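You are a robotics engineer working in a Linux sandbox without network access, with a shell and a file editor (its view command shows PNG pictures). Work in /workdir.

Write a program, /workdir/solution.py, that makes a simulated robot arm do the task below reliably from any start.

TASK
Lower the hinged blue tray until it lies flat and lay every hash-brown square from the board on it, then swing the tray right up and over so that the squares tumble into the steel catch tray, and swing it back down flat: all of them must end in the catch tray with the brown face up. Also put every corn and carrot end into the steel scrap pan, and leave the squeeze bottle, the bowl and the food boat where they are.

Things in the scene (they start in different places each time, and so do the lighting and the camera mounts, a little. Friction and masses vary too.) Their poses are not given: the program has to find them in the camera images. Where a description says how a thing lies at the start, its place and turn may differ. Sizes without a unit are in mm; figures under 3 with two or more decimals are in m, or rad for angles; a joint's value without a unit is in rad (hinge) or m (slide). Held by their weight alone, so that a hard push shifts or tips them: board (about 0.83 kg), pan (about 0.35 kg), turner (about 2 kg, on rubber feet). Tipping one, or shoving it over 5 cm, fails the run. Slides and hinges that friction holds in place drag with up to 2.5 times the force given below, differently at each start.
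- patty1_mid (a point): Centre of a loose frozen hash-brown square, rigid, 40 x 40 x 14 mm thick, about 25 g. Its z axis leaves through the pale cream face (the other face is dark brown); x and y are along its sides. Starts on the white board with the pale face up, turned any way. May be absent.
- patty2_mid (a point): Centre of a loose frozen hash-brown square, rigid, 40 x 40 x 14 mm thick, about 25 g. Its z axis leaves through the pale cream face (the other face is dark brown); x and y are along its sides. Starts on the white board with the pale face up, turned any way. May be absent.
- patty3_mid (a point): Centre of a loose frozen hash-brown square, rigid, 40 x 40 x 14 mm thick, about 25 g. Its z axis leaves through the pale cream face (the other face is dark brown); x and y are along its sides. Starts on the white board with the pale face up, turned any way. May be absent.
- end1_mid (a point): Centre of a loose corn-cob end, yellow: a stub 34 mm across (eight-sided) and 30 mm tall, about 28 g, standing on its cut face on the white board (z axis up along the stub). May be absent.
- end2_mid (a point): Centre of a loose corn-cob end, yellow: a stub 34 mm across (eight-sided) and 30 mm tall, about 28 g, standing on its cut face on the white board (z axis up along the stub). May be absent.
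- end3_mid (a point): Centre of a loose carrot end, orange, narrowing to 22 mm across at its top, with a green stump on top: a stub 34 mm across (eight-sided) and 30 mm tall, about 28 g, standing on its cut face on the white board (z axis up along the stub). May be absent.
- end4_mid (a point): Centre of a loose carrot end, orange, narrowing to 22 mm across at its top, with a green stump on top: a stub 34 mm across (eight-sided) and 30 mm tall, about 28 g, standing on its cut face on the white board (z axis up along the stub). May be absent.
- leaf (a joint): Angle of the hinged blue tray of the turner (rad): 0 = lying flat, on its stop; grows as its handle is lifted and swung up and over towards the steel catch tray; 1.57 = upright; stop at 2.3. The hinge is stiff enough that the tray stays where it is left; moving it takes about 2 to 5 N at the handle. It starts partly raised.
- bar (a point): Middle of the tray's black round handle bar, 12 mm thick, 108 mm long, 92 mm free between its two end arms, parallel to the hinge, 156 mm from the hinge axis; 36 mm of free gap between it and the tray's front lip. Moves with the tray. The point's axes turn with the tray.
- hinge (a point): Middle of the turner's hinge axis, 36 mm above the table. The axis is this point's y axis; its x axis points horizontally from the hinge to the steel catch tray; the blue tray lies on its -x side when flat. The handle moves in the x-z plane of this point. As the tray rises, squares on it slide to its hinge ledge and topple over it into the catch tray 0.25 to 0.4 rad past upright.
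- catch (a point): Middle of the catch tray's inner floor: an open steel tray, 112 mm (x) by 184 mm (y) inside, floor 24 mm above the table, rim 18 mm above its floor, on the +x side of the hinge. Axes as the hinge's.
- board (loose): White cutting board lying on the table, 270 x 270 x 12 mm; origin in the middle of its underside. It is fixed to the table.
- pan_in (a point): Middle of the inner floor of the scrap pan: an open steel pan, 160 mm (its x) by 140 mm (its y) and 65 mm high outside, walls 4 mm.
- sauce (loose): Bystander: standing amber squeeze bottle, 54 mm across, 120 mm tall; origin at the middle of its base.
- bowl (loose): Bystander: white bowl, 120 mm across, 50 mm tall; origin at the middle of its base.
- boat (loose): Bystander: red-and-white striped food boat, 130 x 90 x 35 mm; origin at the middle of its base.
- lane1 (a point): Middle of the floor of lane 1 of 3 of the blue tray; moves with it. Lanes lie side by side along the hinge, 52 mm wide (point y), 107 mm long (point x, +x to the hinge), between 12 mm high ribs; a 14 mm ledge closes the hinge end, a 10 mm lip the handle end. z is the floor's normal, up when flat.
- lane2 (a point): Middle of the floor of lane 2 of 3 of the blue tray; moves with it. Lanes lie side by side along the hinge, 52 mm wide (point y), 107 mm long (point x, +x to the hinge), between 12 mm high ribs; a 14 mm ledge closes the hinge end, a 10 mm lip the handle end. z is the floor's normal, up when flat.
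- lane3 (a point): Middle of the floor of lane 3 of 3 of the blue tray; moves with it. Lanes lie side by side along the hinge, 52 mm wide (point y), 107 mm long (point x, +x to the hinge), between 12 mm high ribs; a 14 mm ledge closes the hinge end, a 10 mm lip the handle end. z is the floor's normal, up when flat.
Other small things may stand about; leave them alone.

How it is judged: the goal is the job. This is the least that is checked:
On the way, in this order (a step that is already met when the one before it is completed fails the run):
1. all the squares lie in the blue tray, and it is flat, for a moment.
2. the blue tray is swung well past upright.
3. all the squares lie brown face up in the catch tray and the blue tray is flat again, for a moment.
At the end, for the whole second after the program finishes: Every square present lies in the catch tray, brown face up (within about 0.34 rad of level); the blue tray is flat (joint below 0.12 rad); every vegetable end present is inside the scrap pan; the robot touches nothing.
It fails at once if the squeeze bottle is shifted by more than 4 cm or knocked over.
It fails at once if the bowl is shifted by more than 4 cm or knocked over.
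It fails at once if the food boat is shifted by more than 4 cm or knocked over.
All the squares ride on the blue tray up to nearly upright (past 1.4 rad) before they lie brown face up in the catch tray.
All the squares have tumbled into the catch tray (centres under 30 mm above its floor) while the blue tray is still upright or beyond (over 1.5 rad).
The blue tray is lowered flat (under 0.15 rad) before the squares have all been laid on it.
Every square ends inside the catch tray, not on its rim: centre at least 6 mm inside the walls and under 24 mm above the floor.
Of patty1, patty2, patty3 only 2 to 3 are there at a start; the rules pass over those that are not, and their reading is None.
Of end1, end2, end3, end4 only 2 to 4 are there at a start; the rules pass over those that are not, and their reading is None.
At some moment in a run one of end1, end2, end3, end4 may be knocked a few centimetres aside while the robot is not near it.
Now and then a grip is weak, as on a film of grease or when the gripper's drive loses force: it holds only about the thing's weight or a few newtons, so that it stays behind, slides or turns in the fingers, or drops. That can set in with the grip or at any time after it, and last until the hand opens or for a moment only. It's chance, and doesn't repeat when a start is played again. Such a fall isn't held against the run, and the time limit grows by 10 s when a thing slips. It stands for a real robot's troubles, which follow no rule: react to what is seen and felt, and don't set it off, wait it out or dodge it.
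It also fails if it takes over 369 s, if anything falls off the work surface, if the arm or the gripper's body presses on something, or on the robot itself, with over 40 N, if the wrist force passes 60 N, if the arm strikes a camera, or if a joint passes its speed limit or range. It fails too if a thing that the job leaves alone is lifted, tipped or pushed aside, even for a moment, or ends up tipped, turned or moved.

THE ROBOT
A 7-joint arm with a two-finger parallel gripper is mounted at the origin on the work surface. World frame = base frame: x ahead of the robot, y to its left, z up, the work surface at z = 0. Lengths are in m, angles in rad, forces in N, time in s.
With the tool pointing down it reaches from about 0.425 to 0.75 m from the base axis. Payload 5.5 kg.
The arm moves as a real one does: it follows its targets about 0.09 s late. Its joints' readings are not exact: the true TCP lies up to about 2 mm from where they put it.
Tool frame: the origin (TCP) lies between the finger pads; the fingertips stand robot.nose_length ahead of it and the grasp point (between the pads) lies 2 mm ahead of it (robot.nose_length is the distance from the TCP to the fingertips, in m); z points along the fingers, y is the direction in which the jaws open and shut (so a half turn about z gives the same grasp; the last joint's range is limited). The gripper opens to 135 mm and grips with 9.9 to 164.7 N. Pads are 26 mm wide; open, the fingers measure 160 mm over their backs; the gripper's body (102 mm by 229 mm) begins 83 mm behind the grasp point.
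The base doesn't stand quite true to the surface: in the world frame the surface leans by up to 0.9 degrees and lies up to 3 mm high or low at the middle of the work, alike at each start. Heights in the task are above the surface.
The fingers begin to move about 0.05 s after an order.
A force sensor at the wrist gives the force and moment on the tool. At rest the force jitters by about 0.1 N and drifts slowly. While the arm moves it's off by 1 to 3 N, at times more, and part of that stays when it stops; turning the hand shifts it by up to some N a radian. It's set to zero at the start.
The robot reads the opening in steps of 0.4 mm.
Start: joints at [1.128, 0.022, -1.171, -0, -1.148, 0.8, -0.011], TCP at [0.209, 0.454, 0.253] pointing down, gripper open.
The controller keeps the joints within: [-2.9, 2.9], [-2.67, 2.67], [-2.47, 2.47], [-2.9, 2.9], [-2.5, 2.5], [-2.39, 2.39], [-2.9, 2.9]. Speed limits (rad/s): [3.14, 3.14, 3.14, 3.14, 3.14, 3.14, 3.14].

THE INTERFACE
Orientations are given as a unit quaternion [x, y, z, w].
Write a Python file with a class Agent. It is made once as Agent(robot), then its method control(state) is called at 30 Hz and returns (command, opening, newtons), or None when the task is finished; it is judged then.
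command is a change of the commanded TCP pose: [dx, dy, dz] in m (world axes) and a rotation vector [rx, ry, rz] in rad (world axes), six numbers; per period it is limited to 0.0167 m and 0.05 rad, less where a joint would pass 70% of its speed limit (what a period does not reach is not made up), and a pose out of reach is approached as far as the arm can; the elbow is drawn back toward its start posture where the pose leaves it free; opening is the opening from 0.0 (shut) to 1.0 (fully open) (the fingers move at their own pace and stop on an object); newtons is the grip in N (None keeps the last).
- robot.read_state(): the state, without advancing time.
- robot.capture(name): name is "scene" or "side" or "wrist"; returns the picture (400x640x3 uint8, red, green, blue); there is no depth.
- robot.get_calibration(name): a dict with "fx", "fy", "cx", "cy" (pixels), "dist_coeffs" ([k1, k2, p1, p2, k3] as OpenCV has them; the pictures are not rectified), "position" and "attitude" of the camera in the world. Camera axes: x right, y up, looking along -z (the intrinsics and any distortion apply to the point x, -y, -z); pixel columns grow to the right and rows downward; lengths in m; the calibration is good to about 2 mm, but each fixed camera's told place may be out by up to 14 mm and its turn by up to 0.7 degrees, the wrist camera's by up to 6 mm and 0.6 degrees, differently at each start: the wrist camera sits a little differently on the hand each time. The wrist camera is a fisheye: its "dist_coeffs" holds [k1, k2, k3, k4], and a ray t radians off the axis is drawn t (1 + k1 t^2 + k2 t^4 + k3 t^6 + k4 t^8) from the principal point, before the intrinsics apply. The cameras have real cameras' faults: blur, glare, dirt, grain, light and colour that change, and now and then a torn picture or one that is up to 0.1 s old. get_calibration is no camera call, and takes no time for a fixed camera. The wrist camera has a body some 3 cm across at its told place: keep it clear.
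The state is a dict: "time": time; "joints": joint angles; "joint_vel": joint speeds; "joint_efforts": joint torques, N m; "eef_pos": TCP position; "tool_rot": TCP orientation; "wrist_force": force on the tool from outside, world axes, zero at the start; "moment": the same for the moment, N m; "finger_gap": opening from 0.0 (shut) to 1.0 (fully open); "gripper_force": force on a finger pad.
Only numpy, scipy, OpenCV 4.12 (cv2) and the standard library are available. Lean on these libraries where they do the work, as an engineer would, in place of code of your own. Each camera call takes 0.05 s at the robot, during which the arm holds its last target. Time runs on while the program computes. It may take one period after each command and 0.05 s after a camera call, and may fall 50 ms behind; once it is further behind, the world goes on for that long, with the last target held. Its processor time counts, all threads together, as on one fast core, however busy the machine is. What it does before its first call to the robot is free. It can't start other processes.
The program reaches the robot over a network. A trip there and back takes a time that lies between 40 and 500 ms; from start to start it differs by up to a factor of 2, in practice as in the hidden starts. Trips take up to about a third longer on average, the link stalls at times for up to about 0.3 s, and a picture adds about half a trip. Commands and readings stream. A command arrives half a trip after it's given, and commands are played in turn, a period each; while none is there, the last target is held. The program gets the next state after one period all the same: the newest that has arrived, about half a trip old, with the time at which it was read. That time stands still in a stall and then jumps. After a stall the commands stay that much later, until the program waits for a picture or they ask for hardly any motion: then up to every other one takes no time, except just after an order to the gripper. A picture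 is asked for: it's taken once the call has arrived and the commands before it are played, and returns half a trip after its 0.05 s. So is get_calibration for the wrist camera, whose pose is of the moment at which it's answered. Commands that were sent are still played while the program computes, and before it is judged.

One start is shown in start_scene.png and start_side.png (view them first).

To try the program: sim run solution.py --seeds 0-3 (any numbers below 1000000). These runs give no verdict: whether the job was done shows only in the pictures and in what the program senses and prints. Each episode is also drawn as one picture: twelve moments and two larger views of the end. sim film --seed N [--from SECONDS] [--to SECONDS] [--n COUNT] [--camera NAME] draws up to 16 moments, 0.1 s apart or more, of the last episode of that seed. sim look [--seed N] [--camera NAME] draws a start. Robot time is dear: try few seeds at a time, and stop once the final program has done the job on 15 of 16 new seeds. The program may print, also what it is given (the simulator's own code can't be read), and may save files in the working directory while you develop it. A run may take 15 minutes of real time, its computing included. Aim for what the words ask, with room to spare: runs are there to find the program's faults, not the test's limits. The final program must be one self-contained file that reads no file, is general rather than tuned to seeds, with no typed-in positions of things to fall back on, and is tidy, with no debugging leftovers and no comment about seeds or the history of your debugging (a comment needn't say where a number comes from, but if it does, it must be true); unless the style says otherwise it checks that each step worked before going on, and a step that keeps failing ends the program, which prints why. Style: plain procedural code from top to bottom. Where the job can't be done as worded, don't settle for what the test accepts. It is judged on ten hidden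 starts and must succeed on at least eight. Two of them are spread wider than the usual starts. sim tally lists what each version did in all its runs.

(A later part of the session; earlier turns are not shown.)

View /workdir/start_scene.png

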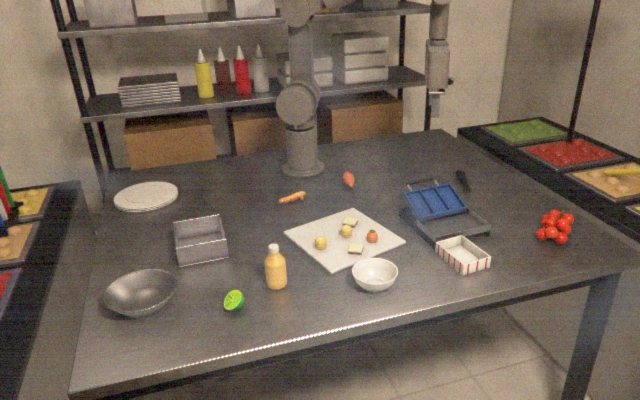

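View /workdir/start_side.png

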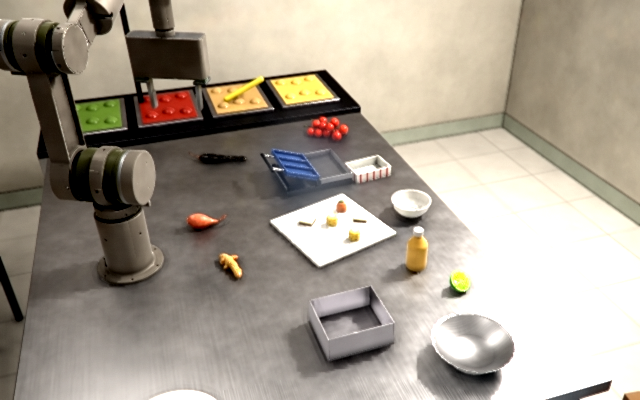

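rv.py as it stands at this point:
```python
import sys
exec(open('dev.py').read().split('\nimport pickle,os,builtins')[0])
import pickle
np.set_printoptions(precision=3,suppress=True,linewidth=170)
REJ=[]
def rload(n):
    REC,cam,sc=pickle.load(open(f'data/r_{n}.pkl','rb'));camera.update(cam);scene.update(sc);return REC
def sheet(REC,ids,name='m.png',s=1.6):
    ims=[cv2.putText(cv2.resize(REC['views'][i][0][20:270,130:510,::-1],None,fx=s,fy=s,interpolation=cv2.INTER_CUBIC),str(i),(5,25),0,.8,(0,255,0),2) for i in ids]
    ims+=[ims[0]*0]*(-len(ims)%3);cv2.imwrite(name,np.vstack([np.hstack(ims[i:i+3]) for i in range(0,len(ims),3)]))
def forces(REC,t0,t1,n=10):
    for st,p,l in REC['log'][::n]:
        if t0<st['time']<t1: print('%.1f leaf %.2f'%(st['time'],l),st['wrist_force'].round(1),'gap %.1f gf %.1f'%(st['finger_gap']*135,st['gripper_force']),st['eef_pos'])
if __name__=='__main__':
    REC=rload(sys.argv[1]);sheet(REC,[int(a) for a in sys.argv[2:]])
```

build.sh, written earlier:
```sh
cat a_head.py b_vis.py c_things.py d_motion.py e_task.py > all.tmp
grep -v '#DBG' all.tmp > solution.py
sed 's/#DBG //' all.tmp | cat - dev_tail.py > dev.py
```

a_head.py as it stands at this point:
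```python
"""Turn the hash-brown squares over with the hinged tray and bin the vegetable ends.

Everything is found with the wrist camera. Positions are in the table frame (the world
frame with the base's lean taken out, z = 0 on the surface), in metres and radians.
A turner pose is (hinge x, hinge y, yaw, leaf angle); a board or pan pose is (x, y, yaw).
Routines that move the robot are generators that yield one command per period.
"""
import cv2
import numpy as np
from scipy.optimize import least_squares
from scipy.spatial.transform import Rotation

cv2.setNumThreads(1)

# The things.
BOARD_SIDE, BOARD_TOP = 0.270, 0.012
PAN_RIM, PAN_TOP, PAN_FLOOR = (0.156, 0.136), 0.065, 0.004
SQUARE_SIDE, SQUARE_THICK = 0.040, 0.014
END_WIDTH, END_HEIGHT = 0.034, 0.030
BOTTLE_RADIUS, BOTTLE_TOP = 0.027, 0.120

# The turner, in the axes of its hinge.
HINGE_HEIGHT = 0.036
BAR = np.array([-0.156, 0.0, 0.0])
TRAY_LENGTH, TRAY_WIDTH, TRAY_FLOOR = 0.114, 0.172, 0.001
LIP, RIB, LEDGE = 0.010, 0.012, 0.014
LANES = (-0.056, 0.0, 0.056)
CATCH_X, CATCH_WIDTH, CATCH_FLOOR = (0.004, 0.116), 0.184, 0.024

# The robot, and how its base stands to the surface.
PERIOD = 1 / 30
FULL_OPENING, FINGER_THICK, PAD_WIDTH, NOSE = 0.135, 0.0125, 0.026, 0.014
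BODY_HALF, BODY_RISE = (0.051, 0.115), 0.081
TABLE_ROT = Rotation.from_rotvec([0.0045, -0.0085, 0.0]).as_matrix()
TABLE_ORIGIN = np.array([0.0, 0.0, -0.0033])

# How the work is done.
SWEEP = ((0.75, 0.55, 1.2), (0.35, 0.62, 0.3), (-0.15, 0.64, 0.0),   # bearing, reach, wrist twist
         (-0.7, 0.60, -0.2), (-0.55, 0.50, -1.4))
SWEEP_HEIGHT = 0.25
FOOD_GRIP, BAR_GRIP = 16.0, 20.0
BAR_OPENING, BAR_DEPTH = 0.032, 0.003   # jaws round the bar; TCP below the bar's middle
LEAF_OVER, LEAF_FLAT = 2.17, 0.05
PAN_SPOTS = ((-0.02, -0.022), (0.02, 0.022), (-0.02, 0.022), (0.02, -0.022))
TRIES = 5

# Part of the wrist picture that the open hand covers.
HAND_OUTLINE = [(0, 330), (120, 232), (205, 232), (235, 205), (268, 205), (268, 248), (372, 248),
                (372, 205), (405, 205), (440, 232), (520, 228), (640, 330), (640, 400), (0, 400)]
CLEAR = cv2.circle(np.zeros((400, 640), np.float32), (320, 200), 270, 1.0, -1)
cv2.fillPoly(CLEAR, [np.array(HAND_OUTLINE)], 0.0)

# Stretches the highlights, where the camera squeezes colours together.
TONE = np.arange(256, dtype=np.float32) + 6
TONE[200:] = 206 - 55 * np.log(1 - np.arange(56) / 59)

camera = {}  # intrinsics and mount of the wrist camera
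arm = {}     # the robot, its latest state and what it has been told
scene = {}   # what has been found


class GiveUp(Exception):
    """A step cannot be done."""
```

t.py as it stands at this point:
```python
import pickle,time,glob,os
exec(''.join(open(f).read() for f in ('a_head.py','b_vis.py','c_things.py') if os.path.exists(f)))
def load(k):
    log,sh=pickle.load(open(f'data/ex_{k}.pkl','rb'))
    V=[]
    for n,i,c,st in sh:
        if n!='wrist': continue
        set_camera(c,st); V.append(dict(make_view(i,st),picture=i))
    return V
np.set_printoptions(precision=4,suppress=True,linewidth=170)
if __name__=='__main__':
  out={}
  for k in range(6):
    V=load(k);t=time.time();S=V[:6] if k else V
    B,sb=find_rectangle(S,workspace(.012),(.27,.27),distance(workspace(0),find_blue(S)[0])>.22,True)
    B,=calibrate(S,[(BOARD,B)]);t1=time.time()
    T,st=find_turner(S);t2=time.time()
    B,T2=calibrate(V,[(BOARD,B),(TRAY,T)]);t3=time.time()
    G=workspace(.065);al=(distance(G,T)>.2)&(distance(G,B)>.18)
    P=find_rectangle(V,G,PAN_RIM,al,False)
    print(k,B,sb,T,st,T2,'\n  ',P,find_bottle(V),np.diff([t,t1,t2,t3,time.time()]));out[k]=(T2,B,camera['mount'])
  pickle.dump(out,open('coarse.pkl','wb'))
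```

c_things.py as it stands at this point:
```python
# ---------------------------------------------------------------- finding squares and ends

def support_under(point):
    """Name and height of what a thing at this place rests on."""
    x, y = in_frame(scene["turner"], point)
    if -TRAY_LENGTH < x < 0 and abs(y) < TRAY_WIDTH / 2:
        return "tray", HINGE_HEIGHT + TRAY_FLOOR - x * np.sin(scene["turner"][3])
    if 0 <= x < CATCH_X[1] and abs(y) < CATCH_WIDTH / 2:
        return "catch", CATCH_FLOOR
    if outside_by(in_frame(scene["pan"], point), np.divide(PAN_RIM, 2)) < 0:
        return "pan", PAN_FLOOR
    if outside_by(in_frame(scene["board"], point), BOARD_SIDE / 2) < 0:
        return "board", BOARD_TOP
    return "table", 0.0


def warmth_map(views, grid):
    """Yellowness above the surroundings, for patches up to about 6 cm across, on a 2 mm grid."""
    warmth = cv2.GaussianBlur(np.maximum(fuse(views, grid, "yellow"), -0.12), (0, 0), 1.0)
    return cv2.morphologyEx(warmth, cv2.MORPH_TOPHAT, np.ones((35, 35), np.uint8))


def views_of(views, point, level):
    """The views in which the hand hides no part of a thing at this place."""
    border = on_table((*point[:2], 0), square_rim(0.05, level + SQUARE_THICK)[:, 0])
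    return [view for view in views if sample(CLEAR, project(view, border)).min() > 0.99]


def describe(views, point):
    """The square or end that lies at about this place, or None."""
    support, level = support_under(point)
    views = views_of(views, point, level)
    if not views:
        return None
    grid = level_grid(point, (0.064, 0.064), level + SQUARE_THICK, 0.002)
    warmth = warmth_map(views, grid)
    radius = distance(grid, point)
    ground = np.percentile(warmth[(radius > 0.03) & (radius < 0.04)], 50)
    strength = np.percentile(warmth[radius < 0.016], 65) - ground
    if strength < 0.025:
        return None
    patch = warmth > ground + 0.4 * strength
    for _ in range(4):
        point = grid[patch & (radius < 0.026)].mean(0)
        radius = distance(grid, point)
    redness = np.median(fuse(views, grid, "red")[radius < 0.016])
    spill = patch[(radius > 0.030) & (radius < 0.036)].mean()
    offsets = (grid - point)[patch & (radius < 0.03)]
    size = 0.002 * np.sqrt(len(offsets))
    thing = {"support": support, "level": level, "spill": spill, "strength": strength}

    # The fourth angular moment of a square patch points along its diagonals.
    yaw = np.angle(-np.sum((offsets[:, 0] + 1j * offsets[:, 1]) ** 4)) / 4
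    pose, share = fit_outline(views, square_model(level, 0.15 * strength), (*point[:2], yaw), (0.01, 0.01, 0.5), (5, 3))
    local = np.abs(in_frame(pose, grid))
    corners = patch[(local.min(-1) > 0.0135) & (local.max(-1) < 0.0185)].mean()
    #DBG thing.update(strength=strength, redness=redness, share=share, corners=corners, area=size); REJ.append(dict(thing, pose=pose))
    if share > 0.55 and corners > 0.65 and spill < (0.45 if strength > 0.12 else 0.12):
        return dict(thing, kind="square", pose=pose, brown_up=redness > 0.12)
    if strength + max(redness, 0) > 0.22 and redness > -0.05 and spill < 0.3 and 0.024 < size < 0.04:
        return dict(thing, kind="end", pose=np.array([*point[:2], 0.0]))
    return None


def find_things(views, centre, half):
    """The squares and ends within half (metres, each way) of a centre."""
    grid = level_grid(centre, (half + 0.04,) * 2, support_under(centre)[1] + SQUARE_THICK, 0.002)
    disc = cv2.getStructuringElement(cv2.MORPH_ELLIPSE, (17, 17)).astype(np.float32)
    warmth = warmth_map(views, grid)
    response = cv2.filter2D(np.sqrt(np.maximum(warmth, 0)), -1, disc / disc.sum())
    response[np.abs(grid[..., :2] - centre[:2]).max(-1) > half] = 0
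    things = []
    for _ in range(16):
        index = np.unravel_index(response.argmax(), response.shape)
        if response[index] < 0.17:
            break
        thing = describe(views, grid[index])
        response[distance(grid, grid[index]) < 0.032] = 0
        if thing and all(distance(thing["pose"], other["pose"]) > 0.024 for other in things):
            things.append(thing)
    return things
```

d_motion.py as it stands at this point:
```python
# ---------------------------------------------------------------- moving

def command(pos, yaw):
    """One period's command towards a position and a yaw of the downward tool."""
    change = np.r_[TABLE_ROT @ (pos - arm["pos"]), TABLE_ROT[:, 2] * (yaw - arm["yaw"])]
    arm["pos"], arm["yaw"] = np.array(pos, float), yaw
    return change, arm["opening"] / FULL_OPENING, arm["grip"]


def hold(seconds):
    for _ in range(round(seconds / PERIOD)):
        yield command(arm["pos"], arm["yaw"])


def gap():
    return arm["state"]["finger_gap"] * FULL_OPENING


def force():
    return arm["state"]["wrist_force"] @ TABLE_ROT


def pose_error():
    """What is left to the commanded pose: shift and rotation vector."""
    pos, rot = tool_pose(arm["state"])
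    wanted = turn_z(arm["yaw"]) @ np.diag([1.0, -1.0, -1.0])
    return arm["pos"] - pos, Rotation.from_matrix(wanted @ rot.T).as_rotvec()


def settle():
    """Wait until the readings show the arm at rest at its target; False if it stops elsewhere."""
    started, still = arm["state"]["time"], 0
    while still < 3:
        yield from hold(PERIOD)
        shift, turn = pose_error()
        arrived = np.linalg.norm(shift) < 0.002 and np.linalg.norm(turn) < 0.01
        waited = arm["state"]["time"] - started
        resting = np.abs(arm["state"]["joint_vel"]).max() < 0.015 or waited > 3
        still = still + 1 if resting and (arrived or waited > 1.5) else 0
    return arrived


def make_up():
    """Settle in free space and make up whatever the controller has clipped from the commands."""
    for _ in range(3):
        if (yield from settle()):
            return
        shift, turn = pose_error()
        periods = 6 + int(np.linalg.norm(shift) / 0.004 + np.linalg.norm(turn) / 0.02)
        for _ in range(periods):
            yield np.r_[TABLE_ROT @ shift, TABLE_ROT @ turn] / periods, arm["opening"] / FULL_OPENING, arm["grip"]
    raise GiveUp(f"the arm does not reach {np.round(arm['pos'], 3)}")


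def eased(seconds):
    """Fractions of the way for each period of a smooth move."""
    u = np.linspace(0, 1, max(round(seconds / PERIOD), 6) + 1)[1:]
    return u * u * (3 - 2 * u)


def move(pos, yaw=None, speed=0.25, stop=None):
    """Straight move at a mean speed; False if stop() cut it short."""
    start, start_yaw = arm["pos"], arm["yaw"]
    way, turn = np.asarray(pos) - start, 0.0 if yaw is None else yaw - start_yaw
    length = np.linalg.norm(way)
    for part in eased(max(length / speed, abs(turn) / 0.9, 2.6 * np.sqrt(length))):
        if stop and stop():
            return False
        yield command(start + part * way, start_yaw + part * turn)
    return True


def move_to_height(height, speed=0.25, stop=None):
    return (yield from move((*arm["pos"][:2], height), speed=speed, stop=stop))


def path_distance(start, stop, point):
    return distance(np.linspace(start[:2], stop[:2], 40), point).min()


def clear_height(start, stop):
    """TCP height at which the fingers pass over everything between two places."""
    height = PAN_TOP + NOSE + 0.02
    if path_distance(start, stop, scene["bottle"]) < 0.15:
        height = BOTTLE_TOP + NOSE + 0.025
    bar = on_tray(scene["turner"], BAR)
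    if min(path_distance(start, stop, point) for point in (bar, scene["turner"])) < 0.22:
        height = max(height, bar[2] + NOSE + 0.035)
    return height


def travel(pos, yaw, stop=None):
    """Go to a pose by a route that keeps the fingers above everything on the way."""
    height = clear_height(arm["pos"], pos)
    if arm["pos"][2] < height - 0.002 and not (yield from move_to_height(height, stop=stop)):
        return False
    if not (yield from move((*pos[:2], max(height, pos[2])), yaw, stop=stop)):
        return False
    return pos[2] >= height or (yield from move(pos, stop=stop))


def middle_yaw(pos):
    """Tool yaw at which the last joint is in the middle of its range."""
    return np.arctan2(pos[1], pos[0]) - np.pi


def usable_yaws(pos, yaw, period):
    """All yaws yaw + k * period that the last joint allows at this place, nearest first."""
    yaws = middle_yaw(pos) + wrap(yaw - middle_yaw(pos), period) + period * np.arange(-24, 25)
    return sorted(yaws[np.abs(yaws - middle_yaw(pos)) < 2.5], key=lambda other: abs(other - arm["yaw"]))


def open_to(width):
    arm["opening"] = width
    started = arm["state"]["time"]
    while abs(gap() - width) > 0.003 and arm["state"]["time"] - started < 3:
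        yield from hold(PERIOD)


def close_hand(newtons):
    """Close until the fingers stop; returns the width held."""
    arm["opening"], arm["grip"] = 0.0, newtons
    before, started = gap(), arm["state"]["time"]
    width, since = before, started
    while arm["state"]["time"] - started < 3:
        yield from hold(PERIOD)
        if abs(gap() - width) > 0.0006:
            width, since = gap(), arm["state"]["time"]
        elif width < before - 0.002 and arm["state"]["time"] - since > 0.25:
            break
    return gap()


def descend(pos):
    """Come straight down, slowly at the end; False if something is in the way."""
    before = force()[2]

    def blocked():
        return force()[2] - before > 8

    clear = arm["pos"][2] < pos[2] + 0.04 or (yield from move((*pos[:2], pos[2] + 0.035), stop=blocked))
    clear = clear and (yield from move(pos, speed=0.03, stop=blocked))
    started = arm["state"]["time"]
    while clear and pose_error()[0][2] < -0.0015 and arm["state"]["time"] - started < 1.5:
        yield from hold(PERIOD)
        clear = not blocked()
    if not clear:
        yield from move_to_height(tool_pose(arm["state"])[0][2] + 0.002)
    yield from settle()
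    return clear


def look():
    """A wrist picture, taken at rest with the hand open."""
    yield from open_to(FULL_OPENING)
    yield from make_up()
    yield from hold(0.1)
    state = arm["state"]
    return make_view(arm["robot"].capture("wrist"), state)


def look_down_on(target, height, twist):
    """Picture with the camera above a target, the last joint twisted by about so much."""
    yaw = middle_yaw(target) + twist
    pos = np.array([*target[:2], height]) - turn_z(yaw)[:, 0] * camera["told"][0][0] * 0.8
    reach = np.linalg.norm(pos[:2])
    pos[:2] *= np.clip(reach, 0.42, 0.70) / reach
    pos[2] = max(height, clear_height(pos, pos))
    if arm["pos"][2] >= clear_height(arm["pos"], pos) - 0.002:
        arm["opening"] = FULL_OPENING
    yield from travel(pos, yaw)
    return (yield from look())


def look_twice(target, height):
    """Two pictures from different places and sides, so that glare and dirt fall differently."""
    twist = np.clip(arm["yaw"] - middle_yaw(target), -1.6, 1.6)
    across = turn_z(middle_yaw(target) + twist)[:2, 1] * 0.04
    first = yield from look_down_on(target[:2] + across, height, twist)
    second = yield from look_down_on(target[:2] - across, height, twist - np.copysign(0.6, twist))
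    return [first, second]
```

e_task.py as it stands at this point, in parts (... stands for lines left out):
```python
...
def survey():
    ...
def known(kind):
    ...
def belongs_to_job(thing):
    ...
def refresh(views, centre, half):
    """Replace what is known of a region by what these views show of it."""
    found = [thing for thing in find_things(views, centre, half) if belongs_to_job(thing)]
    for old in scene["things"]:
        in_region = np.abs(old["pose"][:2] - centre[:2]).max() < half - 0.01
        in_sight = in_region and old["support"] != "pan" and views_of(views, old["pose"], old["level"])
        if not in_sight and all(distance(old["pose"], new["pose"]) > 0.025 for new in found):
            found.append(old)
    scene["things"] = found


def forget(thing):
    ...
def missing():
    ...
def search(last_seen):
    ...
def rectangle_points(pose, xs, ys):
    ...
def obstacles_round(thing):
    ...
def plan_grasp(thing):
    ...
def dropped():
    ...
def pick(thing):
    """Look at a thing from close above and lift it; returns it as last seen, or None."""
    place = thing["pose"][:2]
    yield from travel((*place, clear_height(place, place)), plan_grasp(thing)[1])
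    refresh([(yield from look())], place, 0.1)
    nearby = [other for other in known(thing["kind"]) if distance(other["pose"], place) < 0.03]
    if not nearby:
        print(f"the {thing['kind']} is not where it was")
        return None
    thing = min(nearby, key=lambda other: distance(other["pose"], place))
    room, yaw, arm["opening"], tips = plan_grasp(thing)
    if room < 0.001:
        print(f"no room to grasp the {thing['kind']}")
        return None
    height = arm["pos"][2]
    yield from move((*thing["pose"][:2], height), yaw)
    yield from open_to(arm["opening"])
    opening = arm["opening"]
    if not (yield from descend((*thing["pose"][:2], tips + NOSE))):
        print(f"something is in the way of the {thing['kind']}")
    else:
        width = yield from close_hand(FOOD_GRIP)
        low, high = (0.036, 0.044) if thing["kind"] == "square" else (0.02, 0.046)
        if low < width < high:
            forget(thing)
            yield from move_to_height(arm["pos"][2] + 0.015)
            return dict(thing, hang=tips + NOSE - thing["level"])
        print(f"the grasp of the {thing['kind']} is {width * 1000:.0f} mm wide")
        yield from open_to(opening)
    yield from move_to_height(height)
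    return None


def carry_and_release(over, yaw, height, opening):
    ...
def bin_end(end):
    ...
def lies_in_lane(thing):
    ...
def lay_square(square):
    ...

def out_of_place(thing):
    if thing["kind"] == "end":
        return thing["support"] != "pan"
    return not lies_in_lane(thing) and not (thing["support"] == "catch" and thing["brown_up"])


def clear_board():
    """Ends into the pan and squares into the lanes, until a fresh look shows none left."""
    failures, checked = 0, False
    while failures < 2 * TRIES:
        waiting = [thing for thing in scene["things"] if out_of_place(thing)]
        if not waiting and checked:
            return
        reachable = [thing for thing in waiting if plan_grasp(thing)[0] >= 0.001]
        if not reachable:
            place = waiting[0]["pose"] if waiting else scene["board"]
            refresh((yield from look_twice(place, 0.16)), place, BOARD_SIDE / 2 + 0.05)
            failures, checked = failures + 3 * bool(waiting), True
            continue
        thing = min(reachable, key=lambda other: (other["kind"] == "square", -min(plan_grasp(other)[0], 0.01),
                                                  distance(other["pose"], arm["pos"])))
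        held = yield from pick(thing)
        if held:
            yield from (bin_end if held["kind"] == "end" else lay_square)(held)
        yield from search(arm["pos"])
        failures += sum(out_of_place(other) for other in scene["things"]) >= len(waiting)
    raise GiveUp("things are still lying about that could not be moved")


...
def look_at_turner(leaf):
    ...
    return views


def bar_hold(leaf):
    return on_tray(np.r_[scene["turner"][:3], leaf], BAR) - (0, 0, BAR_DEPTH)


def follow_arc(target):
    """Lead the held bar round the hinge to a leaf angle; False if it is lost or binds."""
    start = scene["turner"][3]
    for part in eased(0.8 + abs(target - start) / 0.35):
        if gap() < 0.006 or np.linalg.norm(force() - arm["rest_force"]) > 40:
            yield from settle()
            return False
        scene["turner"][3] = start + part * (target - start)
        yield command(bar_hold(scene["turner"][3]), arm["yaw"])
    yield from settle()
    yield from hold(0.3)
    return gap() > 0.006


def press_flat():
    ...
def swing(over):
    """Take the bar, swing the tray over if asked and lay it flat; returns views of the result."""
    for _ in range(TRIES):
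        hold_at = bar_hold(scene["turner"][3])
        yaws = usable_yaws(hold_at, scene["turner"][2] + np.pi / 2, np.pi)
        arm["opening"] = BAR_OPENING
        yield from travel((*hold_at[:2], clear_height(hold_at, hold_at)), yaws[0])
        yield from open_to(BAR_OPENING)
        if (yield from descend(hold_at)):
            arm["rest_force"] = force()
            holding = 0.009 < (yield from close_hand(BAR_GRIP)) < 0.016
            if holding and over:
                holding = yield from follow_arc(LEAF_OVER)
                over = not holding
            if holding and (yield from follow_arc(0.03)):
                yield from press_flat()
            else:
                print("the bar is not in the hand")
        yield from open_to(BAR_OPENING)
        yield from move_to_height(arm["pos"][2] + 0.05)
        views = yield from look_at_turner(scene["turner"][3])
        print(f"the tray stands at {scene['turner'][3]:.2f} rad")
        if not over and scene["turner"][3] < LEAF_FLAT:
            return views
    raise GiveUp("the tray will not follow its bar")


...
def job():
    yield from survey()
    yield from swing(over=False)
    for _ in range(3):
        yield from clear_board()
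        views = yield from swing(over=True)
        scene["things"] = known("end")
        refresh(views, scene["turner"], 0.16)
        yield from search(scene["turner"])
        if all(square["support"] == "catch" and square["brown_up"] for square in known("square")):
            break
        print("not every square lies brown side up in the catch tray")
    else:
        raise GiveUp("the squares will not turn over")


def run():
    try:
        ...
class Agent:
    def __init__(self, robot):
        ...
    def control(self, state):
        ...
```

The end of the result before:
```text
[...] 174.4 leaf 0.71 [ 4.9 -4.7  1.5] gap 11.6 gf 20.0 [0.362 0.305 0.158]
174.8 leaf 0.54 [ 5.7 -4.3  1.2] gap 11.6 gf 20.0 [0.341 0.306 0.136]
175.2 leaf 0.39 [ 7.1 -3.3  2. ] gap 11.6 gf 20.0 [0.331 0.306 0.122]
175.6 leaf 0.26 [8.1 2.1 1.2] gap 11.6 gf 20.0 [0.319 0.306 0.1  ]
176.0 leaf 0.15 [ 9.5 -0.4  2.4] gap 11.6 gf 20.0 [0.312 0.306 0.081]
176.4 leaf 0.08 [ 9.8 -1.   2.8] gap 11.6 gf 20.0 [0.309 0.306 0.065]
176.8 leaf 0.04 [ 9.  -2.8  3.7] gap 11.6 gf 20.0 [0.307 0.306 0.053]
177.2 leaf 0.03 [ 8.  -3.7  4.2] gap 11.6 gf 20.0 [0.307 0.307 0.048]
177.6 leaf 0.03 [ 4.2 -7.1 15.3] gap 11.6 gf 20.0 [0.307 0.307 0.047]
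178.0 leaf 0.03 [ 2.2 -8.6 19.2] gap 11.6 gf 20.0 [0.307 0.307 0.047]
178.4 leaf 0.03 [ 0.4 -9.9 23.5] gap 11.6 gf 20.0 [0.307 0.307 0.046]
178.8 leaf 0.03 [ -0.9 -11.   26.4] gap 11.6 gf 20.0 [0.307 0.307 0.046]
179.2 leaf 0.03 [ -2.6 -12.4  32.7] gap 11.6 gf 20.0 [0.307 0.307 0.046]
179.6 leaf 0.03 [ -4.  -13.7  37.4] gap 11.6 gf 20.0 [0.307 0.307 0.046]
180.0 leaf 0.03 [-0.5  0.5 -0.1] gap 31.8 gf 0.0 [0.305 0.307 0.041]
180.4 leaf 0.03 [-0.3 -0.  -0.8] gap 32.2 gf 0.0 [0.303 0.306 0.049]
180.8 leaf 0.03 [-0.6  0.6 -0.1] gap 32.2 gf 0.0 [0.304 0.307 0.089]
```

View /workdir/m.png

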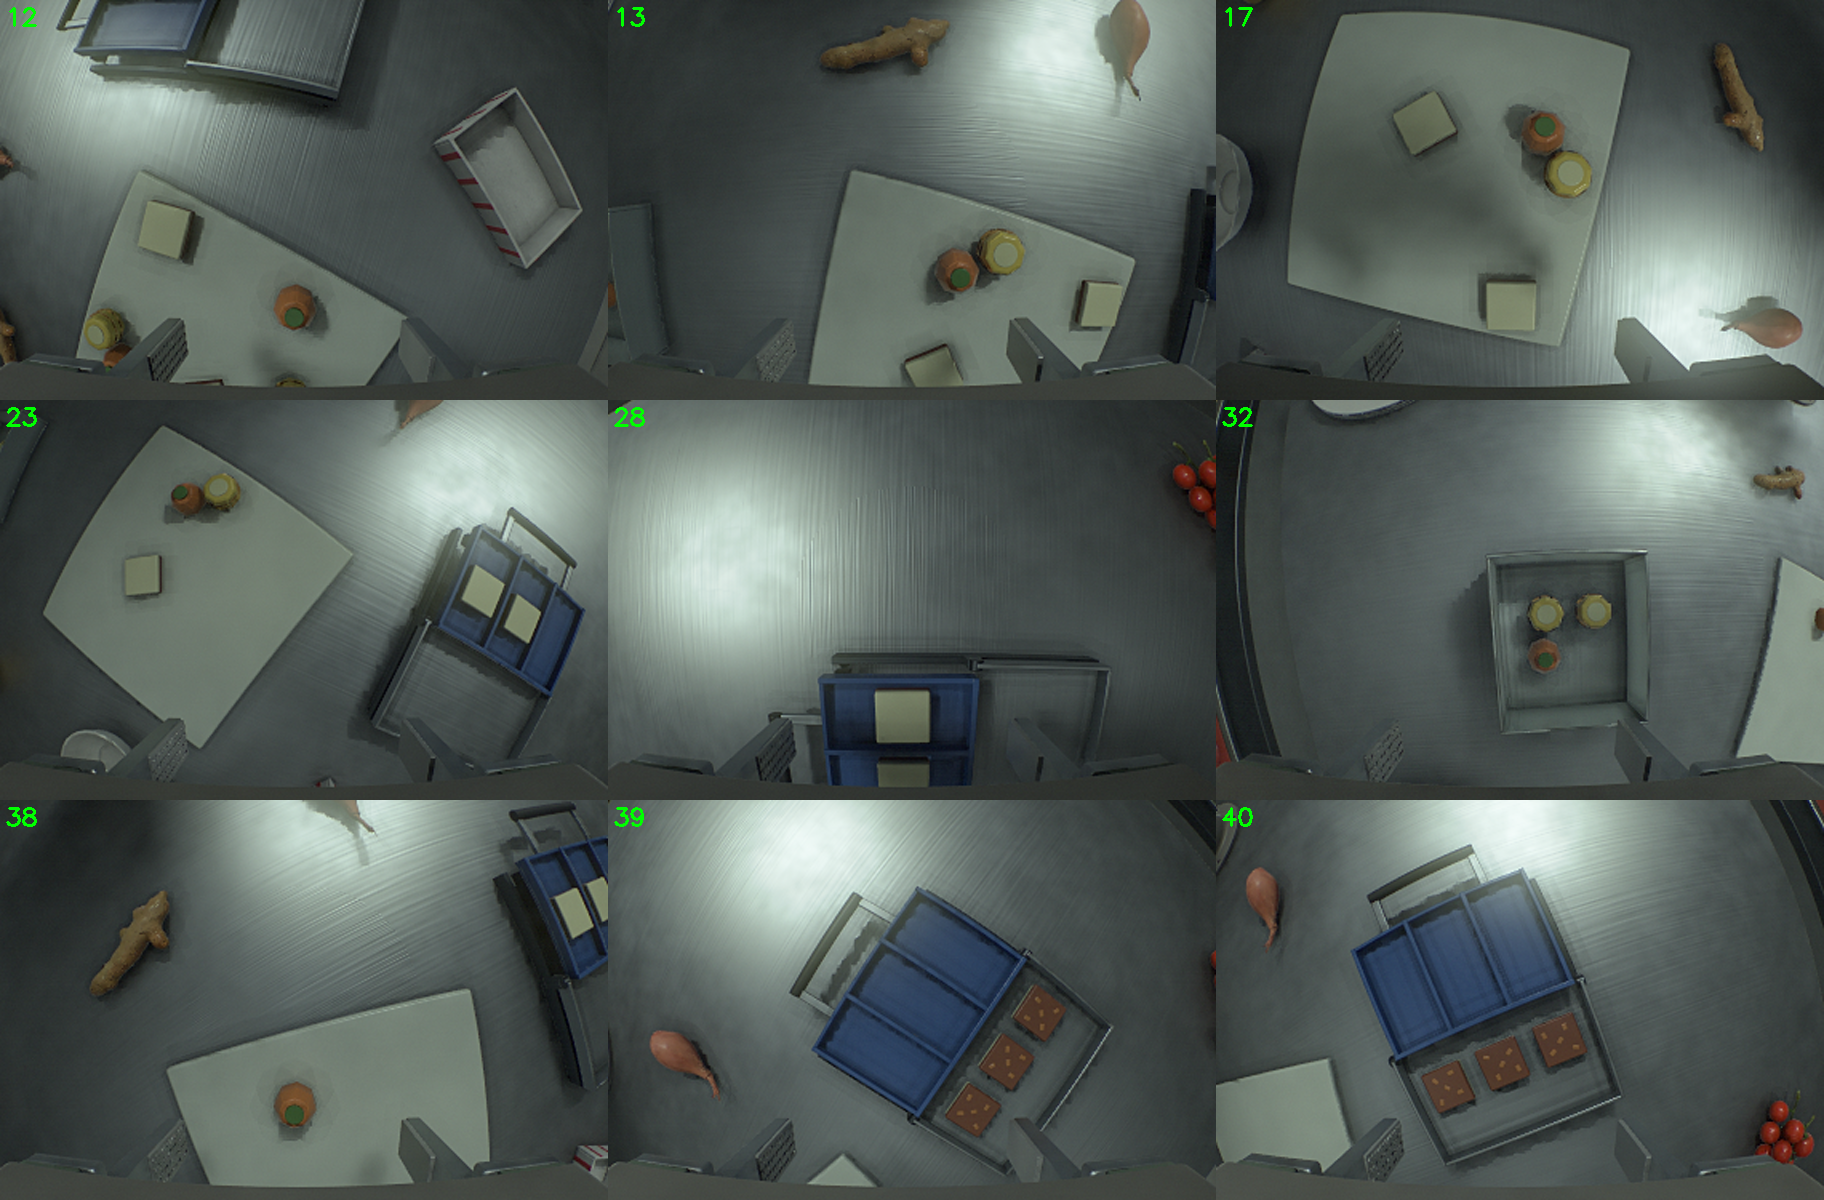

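```bash
cd /workdir; cat > q.py <<'E'
from rv import *
R=rload(816325);V=[make_view(*v) for v in R['views']]
for ids,T in (((10,11,12,16,18,19,20,23,28),(0.4595,0.3084,0.0074,0)),((39,40,41,42),(0.4637,0.307,0.0072,0)),((0,1,8,9),(.459,.3087,.007,.3))):
    m=dict(TRAY,place=lambda p,P:on_tray(p,P+(0,0,p[4])))
    print(fit_outline([V[i] for i in ids],m,(*T,0),(.01,.01,.1,.1,.01),(4,3,2))[0]*1e3, fit_outline([V[i] for i in ids],m,(*T,0),(.01,.01,.1,1e-5,.01),(4,3,2))[0]*1e3)
    for k in range(4):
        e=[dict(x) for x in find_edges([V[i] for i in ids],TRAY,np.array(T),3)]
m=dict(square_model(.037,.03),place=lambda p,P:on_table(p,P+(0,0,p[3])))
for y in(.251,.308): print(fit_outline([V[i] for i in (18,19,20,21,22,23,24)],m,(.406,y,0,0),(.01,.01,.1,.01),(4,3,2))[0]*1e3)
m=dict(square_model(.012,.03),place=lambda p,P:on_table(p,P+(0,0,p[3])))
print(fit_outline([V[i] for i in (5,6,7,14,17,23,24,25)],m,(.532,-.064,.42,0),(.01,.01,.1,.01),(4,3,2))[0]*1e3)
E
python3 q.py
```

```text
[459.621 308.495   7.543  10.514   1.958] [459.668 308.488   7.416   0.      2.664]
[463.94  306.947   7.564  15.079   1.353] [464.014 306.973   7.881   0.      2.339]
[458.722 308.646   7.575 305.409   2.087] [458.688 308.632   7.28  300.      2.364]
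[406.7   251.307   8.508   2.667]
[406.598 308.098  11.371   3.457]
[531.722 -64.532 425.304   0.271]
```

```bash
cd /workdir; python3 - <<'E'
s=open('a_head.py').read()
s=s.replace("0.172, 0.001","0.172, 0.004")
s=s.replace("""FOOD_GRIP, BAR_GRIP = 16.0, 20.0
BAR_OPENING, BAR_DEPTH = 0.032, 0.003   # jaws round the bar; TCP below the bar's middle
LEAF_OVER, LEAF_FLAT = 2.17, 0.05
""","""FOOD_GRIP, BAR_GRIP, LOOSE_GRIP, PRESS_GRIP = 16.0, 20.0, 40.0, 12.0
BAR_OPENING, LOOSE_OPENING = 0.032, 0.016
BAR_DEPTH = 0.005   # the TCP holds this far below the bar's middle
LEAF_FLAT, LEAF_LOW, LEAF_STEEP, LEAF_OVER = 0.05, 0.05, 0.85, 2.18
""").replace("BAR = np.array([-0.156, 0.0, 0.0])","BAR, BAR_THICK = np.array([-0.156, 0.0, 0.0]), 0.012")
s=s.replace("from scipy.optimize","from scipy import ndimage\nfrom scipy.optimize")
open('a_head.py','w').write(s)

s=open('c_things.py').read()
i=s.index('    patch = warmth > ground');j=s.index('    redness =')
s=s[:i]+'''    patch = own_patch(warmth > ground + 0.4 * strength, grid, point)
    if not patch[radius < 0.016].any():
        return None
    for _ in range(3):
        point = grid[patch & (radius < 0.028)].mean(0)
        radius = distance(grid, point)
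'''+s[j:]
s=s.replace('def describe','''def own_patch(mask, grid, point):
    """The part of a mask that belongs to the lump nearest a point, where lumps touch."""
    mask = ndimage.binary_fill_holes(mask)
    depth = cv2.GaussianBlur(ndimage.distance_transform_edt(mask), (0, 0), 0.8)
    peaks = []
    for index in np.argwhere((depth == ndimage.maximum_filter(depth, 7)) & (depth > 4)):
        if all(distance(grid[tuple(index)], peak) > 0.026 for peak in peaks):
            peaks.append(grid[tuple(index)])
    if not peaks:
        return np.zeros_like(mask)
    nearest = np.argmin([distance(grid, peak) for peak in peaks], 0)
    return mask & (nearest == distance(peaks, point).argmin())


def describe''')
s=s.replace("response[distance(grid, grid[index]) < 0.032] = 0\n","response[distance(grid, thing[\"pose\"] if thing else grid[index]) < 0.028] = 0\n        response[distance(grid, grid[index]) < 0.012] = 0\n").replace("range(16)","range(20)")
open('c_things.py','w').write(s)

s=open('d_motion.py').read()
s=s.replace('[0][0] * 0.8','[0][0] * 1.25').replace("0.42, 0.70","0.39, 0.75").replace("< 2.5]","< 2.4]")
s=s.replace("yaw = middle_yaw(target) + twist\n","yaw = middle_yaw(target) + np.clip(twist, -2.2, 2.2)\n")
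s=s.replace('''    arm["opening"], arm["grip"] = 0.0, newtons''','''    arm["opening"], arm["grip"] = 0.0, newtons''')
open('d_motion.py','w').write(s)

s=open('e_task.py').read()
s=s.replace('''    yield from travel((*place, clear_height(place, place)), plan_grasp(thing)[1])
    refresh([(yield from look())], place, 0.1)
''','''    refresh([(yield from look_down_on(place, 0.1, plan_grasp(thing)[1] - middle_yaw(place)))], place, 0.11)
''')
s=s.replace('''    height = arm["pos"][2]
    yield from move((*thing["pose"][:2], height), yaw)
''','''    height = clear_height(thing["pose"], thing["pose"])
    yield from travel((*thing["pose"][:2], height), yaw)
''')
s=s.replace('''in_sight = in_region and old["support"] != "pan" and views_of(views, old["pose"], old["level"])''','''in_sight = in_region and old["support"] != "pan" and views_of(views, old["pose"], old["level"])''')
s=s.replace('''def clear_board():
    """Ends into the pan and squares into the lanes, until a fresh look shows none left."""
    failures, checked = 0, False
    while failures < 2 * TRIES:
        waiting = [thing for thing in scene["things"] if out_of_place(thing)]
        if not waiting and checked:
            return
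        reachable = [thing for thing in waiting if plan_grasp(thing)[0] >= 0.001]
        if not reachable:
            place = waiting[0]["pose"] if waiting else scene["board"]
            refresh((yield from look_twice(place, 0.16)), place, BOARD_SIDE / 2 + 0.05)
            failures, checked = failures + 3 * bool(waiting), True
            continue
''','''def take_stock():
    """Count the ends in the pan and look the board over again."""
    scene["things"] = [thing for thing in scene["things"] if thing["support"] != "pan"]
    refresh((yield from look_twice(scene["pan"], 0.14)), scene["pan"], 0.09)
    refresh((yield from look_twice(scene["board"], 0.16)), scene["board"], BOARD_SIDE / 2 + 0.05)
    yield from search(scene["pan"])


def clear_board():
    """Ends into the pan and squares into the lanes, until a fresh look shows none left."""
    failures, checked = 0, False
    while failures < 2 * TRIES:
        waiting = [thing for thing in scene["things"] if out_of_place(thing)]
        if not waiting:
            if checked:
                return
            yield from take_stock()
            checked = True
            continue
        reachable = [thing for thing in waiting if plan_grasp(thing)[0] >= 0.001]
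        if not reachable:
            refresh((yield from look_twice(waiting[0]["pose"], 0.12)), waiting[0]["pose"], 0.12)
            failures += 3
            continue
''')
i=s.index('def follow_arc');j=s.index('        yield from open_to(BAR_OPENING)\n        yield from move_to_height(arm["pos"][2] + 0.05)')
s=s[:i]+'''def lead_bar(target):
    """Lead the bar round the hinge to a leaf angle; False if it gets away or binds.

    Near flat the bar is carried by the pads' friction. From LEAF_STEEP on the jaws push it
    with a little slack, because a clamped bar rolls along the pads and binds against the hinge.
    """
    start, width = scene["turner"][3], BAR_THICK
    if min(start, target) >= LEAF_STEEP:
        arm["opening"], arm["grip"], width = LOOSE_OPENING, LOOSE_GRIP, LOOSE_OPENING
        yield from hold(0.3)
    elif arm["opening"] > 0:
        yield from close_hand(BAR_GRIP)

    def in_hand():
        return 0.008 < gap() < width + 0.008 and np.linalg.norm(force() - arm["rest_force"]) < 40

    for part in eased(0.6 + abs(target - start) / 0.35):
        if not in_hand():
            yield from settle()
            return False
        scene["turner"][3] = start + part * (target - start)
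        yield command(bar_hold(scene["turner"][3]), arm["yaw"])
    scene["turner"][3] = target
    yield from hold(0.7 if target == LEAF_OVER else 0.0)
    yield from settle()
    return in_hand()


def press_flat():
    """Edge the bar down, lightly held, until the tray's stop is felt."""
    arm["grip"] = PRESS_GRIP
    while arm["pos"][2] > bar_hold(0.0)[2] - 0.006 and force()[2] - arm["rest_force"][2] < 15:
        yield command(arm["pos"] - (0, 0, 0.0025 * PERIOD), arm["yaw"])
    #DBG print('   press', round((arm['pos'][2]-HINGE_HEIGHT+BAR_DEPTH)*1e3,1), (force()-arm['rest_force']).round(1))


def swing(over):
    """Take the bar, swing the tray over if asked and lay it flat; returns views of the result."""
    for _ in range(TRIES):
        leaf = scene["turner"][3]
        hold_at = bar_hold(leaf)
        yaw = usable_yaws(hold_at, scene["turner"][2] + np.pi / 2, np.pi)[0]
        arm["opening"] = BAR_OPENING
        yield from travel((*hold_at[:2], clear_height(hold_at, hold_at)), yaw)
        yield from open_to(BAR_OPENING)
        stops = [LEAF_STEEP] * bool(over and leaf < LEAF_STEEP) + [LEAF_OVER] * over
        stops += [LEAF_STEEP] * bool(over or leaf > LEAF_STEEP) + [LEAF_LOW]
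        if (yield from descend(hold_at)):
            arm["rest_force"] = force()
            if abs((yield from close_hand(BAR_GRIP)) - BAR_THICK) < 0.004:
                while stops and (yield from lead_bar(stops[0])):
                    stops.pop(0)
        over = LEAF_OVER in stops
        if stops:
            print("the bar is not in the hand")
        else:
            yield from press_flat()
'''+s[j:]
s=s.replace('''    else:
        raise GiveUp("the squares will not turn over")
''','''    else:
        raise GiveUp("the squares will not turn over")
    if "lost" in scene:
        raise GiveUp(f"one {scene['lost']} is not accounted for")
''')
open('e_task.py','w').write(s)
s=open('dev_tail.py').read()
s=s.replace("_A=Agent","""_lb=lead_bar
def lead_bar(t):
    n=len(REC['log']);r=yield from _lb(t)
    F=np.array([l[0]['wrist_force'] for l in REC['log'][n:]]);G=[l[0]['finger_gap']*135 for l in REC['log'][n:]]
    print('   lead',t,r,F.min(0).round(0),F.max(0).round(0),'gap %.0f-%.0f'%(min(G),max(G)));return r
_A=Agent""")
open('dev_tail.py','w').write(s)
E
sh build.sh; cat > rep.py <<'E'
from rv import *
import time
def replay(n,sel=None,rej=False):
    R=rload(n);V=[make_view(*v) for v in R['views']];scene['sweep']=V[:5]
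    for ids,c,h,sc,t in R['refresh']:
        if sel and ids[0] not in sel: continue
        scene.update(sc);REJ.clear();t0=time.time();th=find_things([V[i] for i in ids],c,h)
        print(ids,'%.2f'%(time.time()-t0),' '.join('%s%s%s@%s(%.4f,%.4f)'%('' if belongs_to_job(t) else 'NOT-',t['kind'][0],'B'*bool(t.get('brown_up')),t['support'],*t['pose'][:2]) for t in th))
        if rej:
            for t in REJ: print('     ',t['support'],t['pose'],*['%s %.3f'%(n,t[n]) for n in('strength','redness','share','corners','spill','area')])
if __name__=='__main__': replay(sys.argv[1],[int(a) for a in sys.argv[2:]],len(sys.argv)>2)
E
python3 rep.py 816325; python3 rep.py 816325 39
```

```text
[5, 6, 7] 0.24 e@board(0.5873,0.0497) e@board(0.6072,-0.0331) e@board(0.4697,-0.0909) e@board(0.4275,-0.0247) s@board(0.6016,-0.1269) s@board(0.5319,-0.0644) s@board(0.4701,0.0844)
[12] 0.07 e@board(0.5869,0.0497) s@board(0.4695,0.0841)
[13] 0.04 e@board(0.4239,-0.0132) e@board(0.4391,-0.0465)
[14] 0.03 e@board(0.6067,-0.0326) s@board(0.5312,-0.0640)
[15] 0.05 s@board(0.6016,-0.1259) s@board(0.5314,-0.0635)
[16] 0.04 s@tray(0.4064,0.2492)
[17] 0.09 e@board(0.4233,-0.0175) s@board(0.4701,0.0844)
[18] 0.05 s@tray(0.4063,0.3054) s@tray(0.4065,0.2506)
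[19, 20] 0.19 s@tray(0.4068,0.2517) s@tray(0.4067,0.3080) s@table(0.3096,0.2707)
[21, 22] 0.16 s@tray(0.4078,0.2517) s@tray(0.4076,0.3082)
[23, 24] 0.21 e@board(0.4415,-0.0484) e@board(0.4242,-0.0177) s@tray(0.4077,0.2516) s@tray(0.4069,0.3078) s@board(0.5319,-0.0655)
[25, 26] 0.08 e@board(0.4409,-0.0482) e@board(0.4235,-0.0169) s@board(0.5319,-0.0650)
[27] 0.06 e@board(0.4410,-0.0471) e@board(0.4228,-0.0159) s@board(0.5325,-0.0636)
[28] 0.04 s@tray(0.4060,0.3656)
[29, 30] 0.12 NOT-e@table(0.2616,-0.1313) e@board(0.4242,-0.0160) e@board(0.4403,-0.0475)
[31] 0.04 e@board(0.4258,-0.0171)
[32, 33] 0.06 e@pan(0.4259,-0.4411) e@pan(0.4268,-0.3932) e@pan(0.4677,-0.4450)
[34, 35] 0.07 e@pan(0.4252,-0.4419) e@pan(0.4266,-0.3936) e@pan(0.4678,-0.4455)
[36, 37] 0.13 e@pan(0.4250,-0.4016) e@board(0.4420,-0.0501) e@pan(0.4672,-0.4446)
[38] 0.03 e@board(0.4413,-0.0486)
[39, 40] 0.17 sB@catch(0.5073,0.3642) sB@catch(0.5078,0.3070) sB@catch(0.5090,0.2485)
[41, 42] 0.21 sB@catch(0.5082,0.3073) sB@catch(0.5077,0.3639) sB@catch(0.5094,0.2505)
[39, 40] 0.18 sB@catch(0.5073,0.3642) sB@catch(0.5078,0.3070) sB@catch(0.5090,0.2485)
      catch [0.507 0.364 0.013] strength 0.462 redness 0.423 share 0.946 corners 1.000 spill 0.000 area 0.040
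      catch [0.508 0.307 0.012] strength 0.449 redness 0.414 share 1.000 corners 1.000 spill 0.000 area 0.040
      catch [0.508 0.308 0.009] strength 0.213 redness 0.420 share 1.000 corners 1.000 spill 0.000 area 0.042
      catch [ 0.509  0.248 -0.006] strength 0.233 redness 0.394 share 0.870 corners 0.800 spill 0.000 area 0.041
      catch [0.508 0.308 0.009] strength 0.243 redness 0.421 share 1.000 corners 1.000 spill 0.000 area 0.043
      catch [0.508 0.308 0.009] strength 0.204 redness 0.420 share 1.000 corners 1.000 spill 0.000 area 0.043
      catch [ 0.509  0.25  -0.012] strength 0.067 redness 0.406 share 0.894 corners 1.000 spill 0.006 area 0.045
      catch [0.508 0.308 0.009] strength 0.060 redness 0.421 share 1.000 corners 1.000 spill 0.020 area 0.044
      catch [0.507 0.364 0.013] strength 0.061 redness 0.422 share 0.946 corners 1.000 spill 0.000 area 0.045
      catch [0.507 0.364 0.013] strength 0.044 redness 0.424 share 0.946 corners 1.000 spill 0.032 area 0.047
      catch [0.507 0.364 0.013] strength 0.083 redness 0.421 share 0.946 corners 1.000 spill 0.013 area 0.046
      catch [0.508 0.308 0.009] strength 0.073 redness 0.420 share 1.000 corners 1.000 spill 0.003 area 0.046
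      catch [0.507 0.364 0.013] strength 0.064 redness 0.420 share 0.946 corners 1.000 spill 0.048 area 0.046
      catch [0.508 0.308 0.01 ] strength 0.038 redness 0.420 share 1.000 corners 1.000 spill 0.006 area 0.046
      catch [ 0.509  0.248 -0.005] strength 0.045 redness 0.394 share 0.909 corners 0.875 spill 0.026 area 0.045
      catch [0.507 0.364 0.013] strength 0.044 redness 0.420 share 0.946 corners 1.000 spill 0.099 area 0.047
      catch [ 0.509  0.25  -0.011] strength 0.043 redness 0.405 share 0.894 corners 1.000 spill 0.076 area 0.048
```

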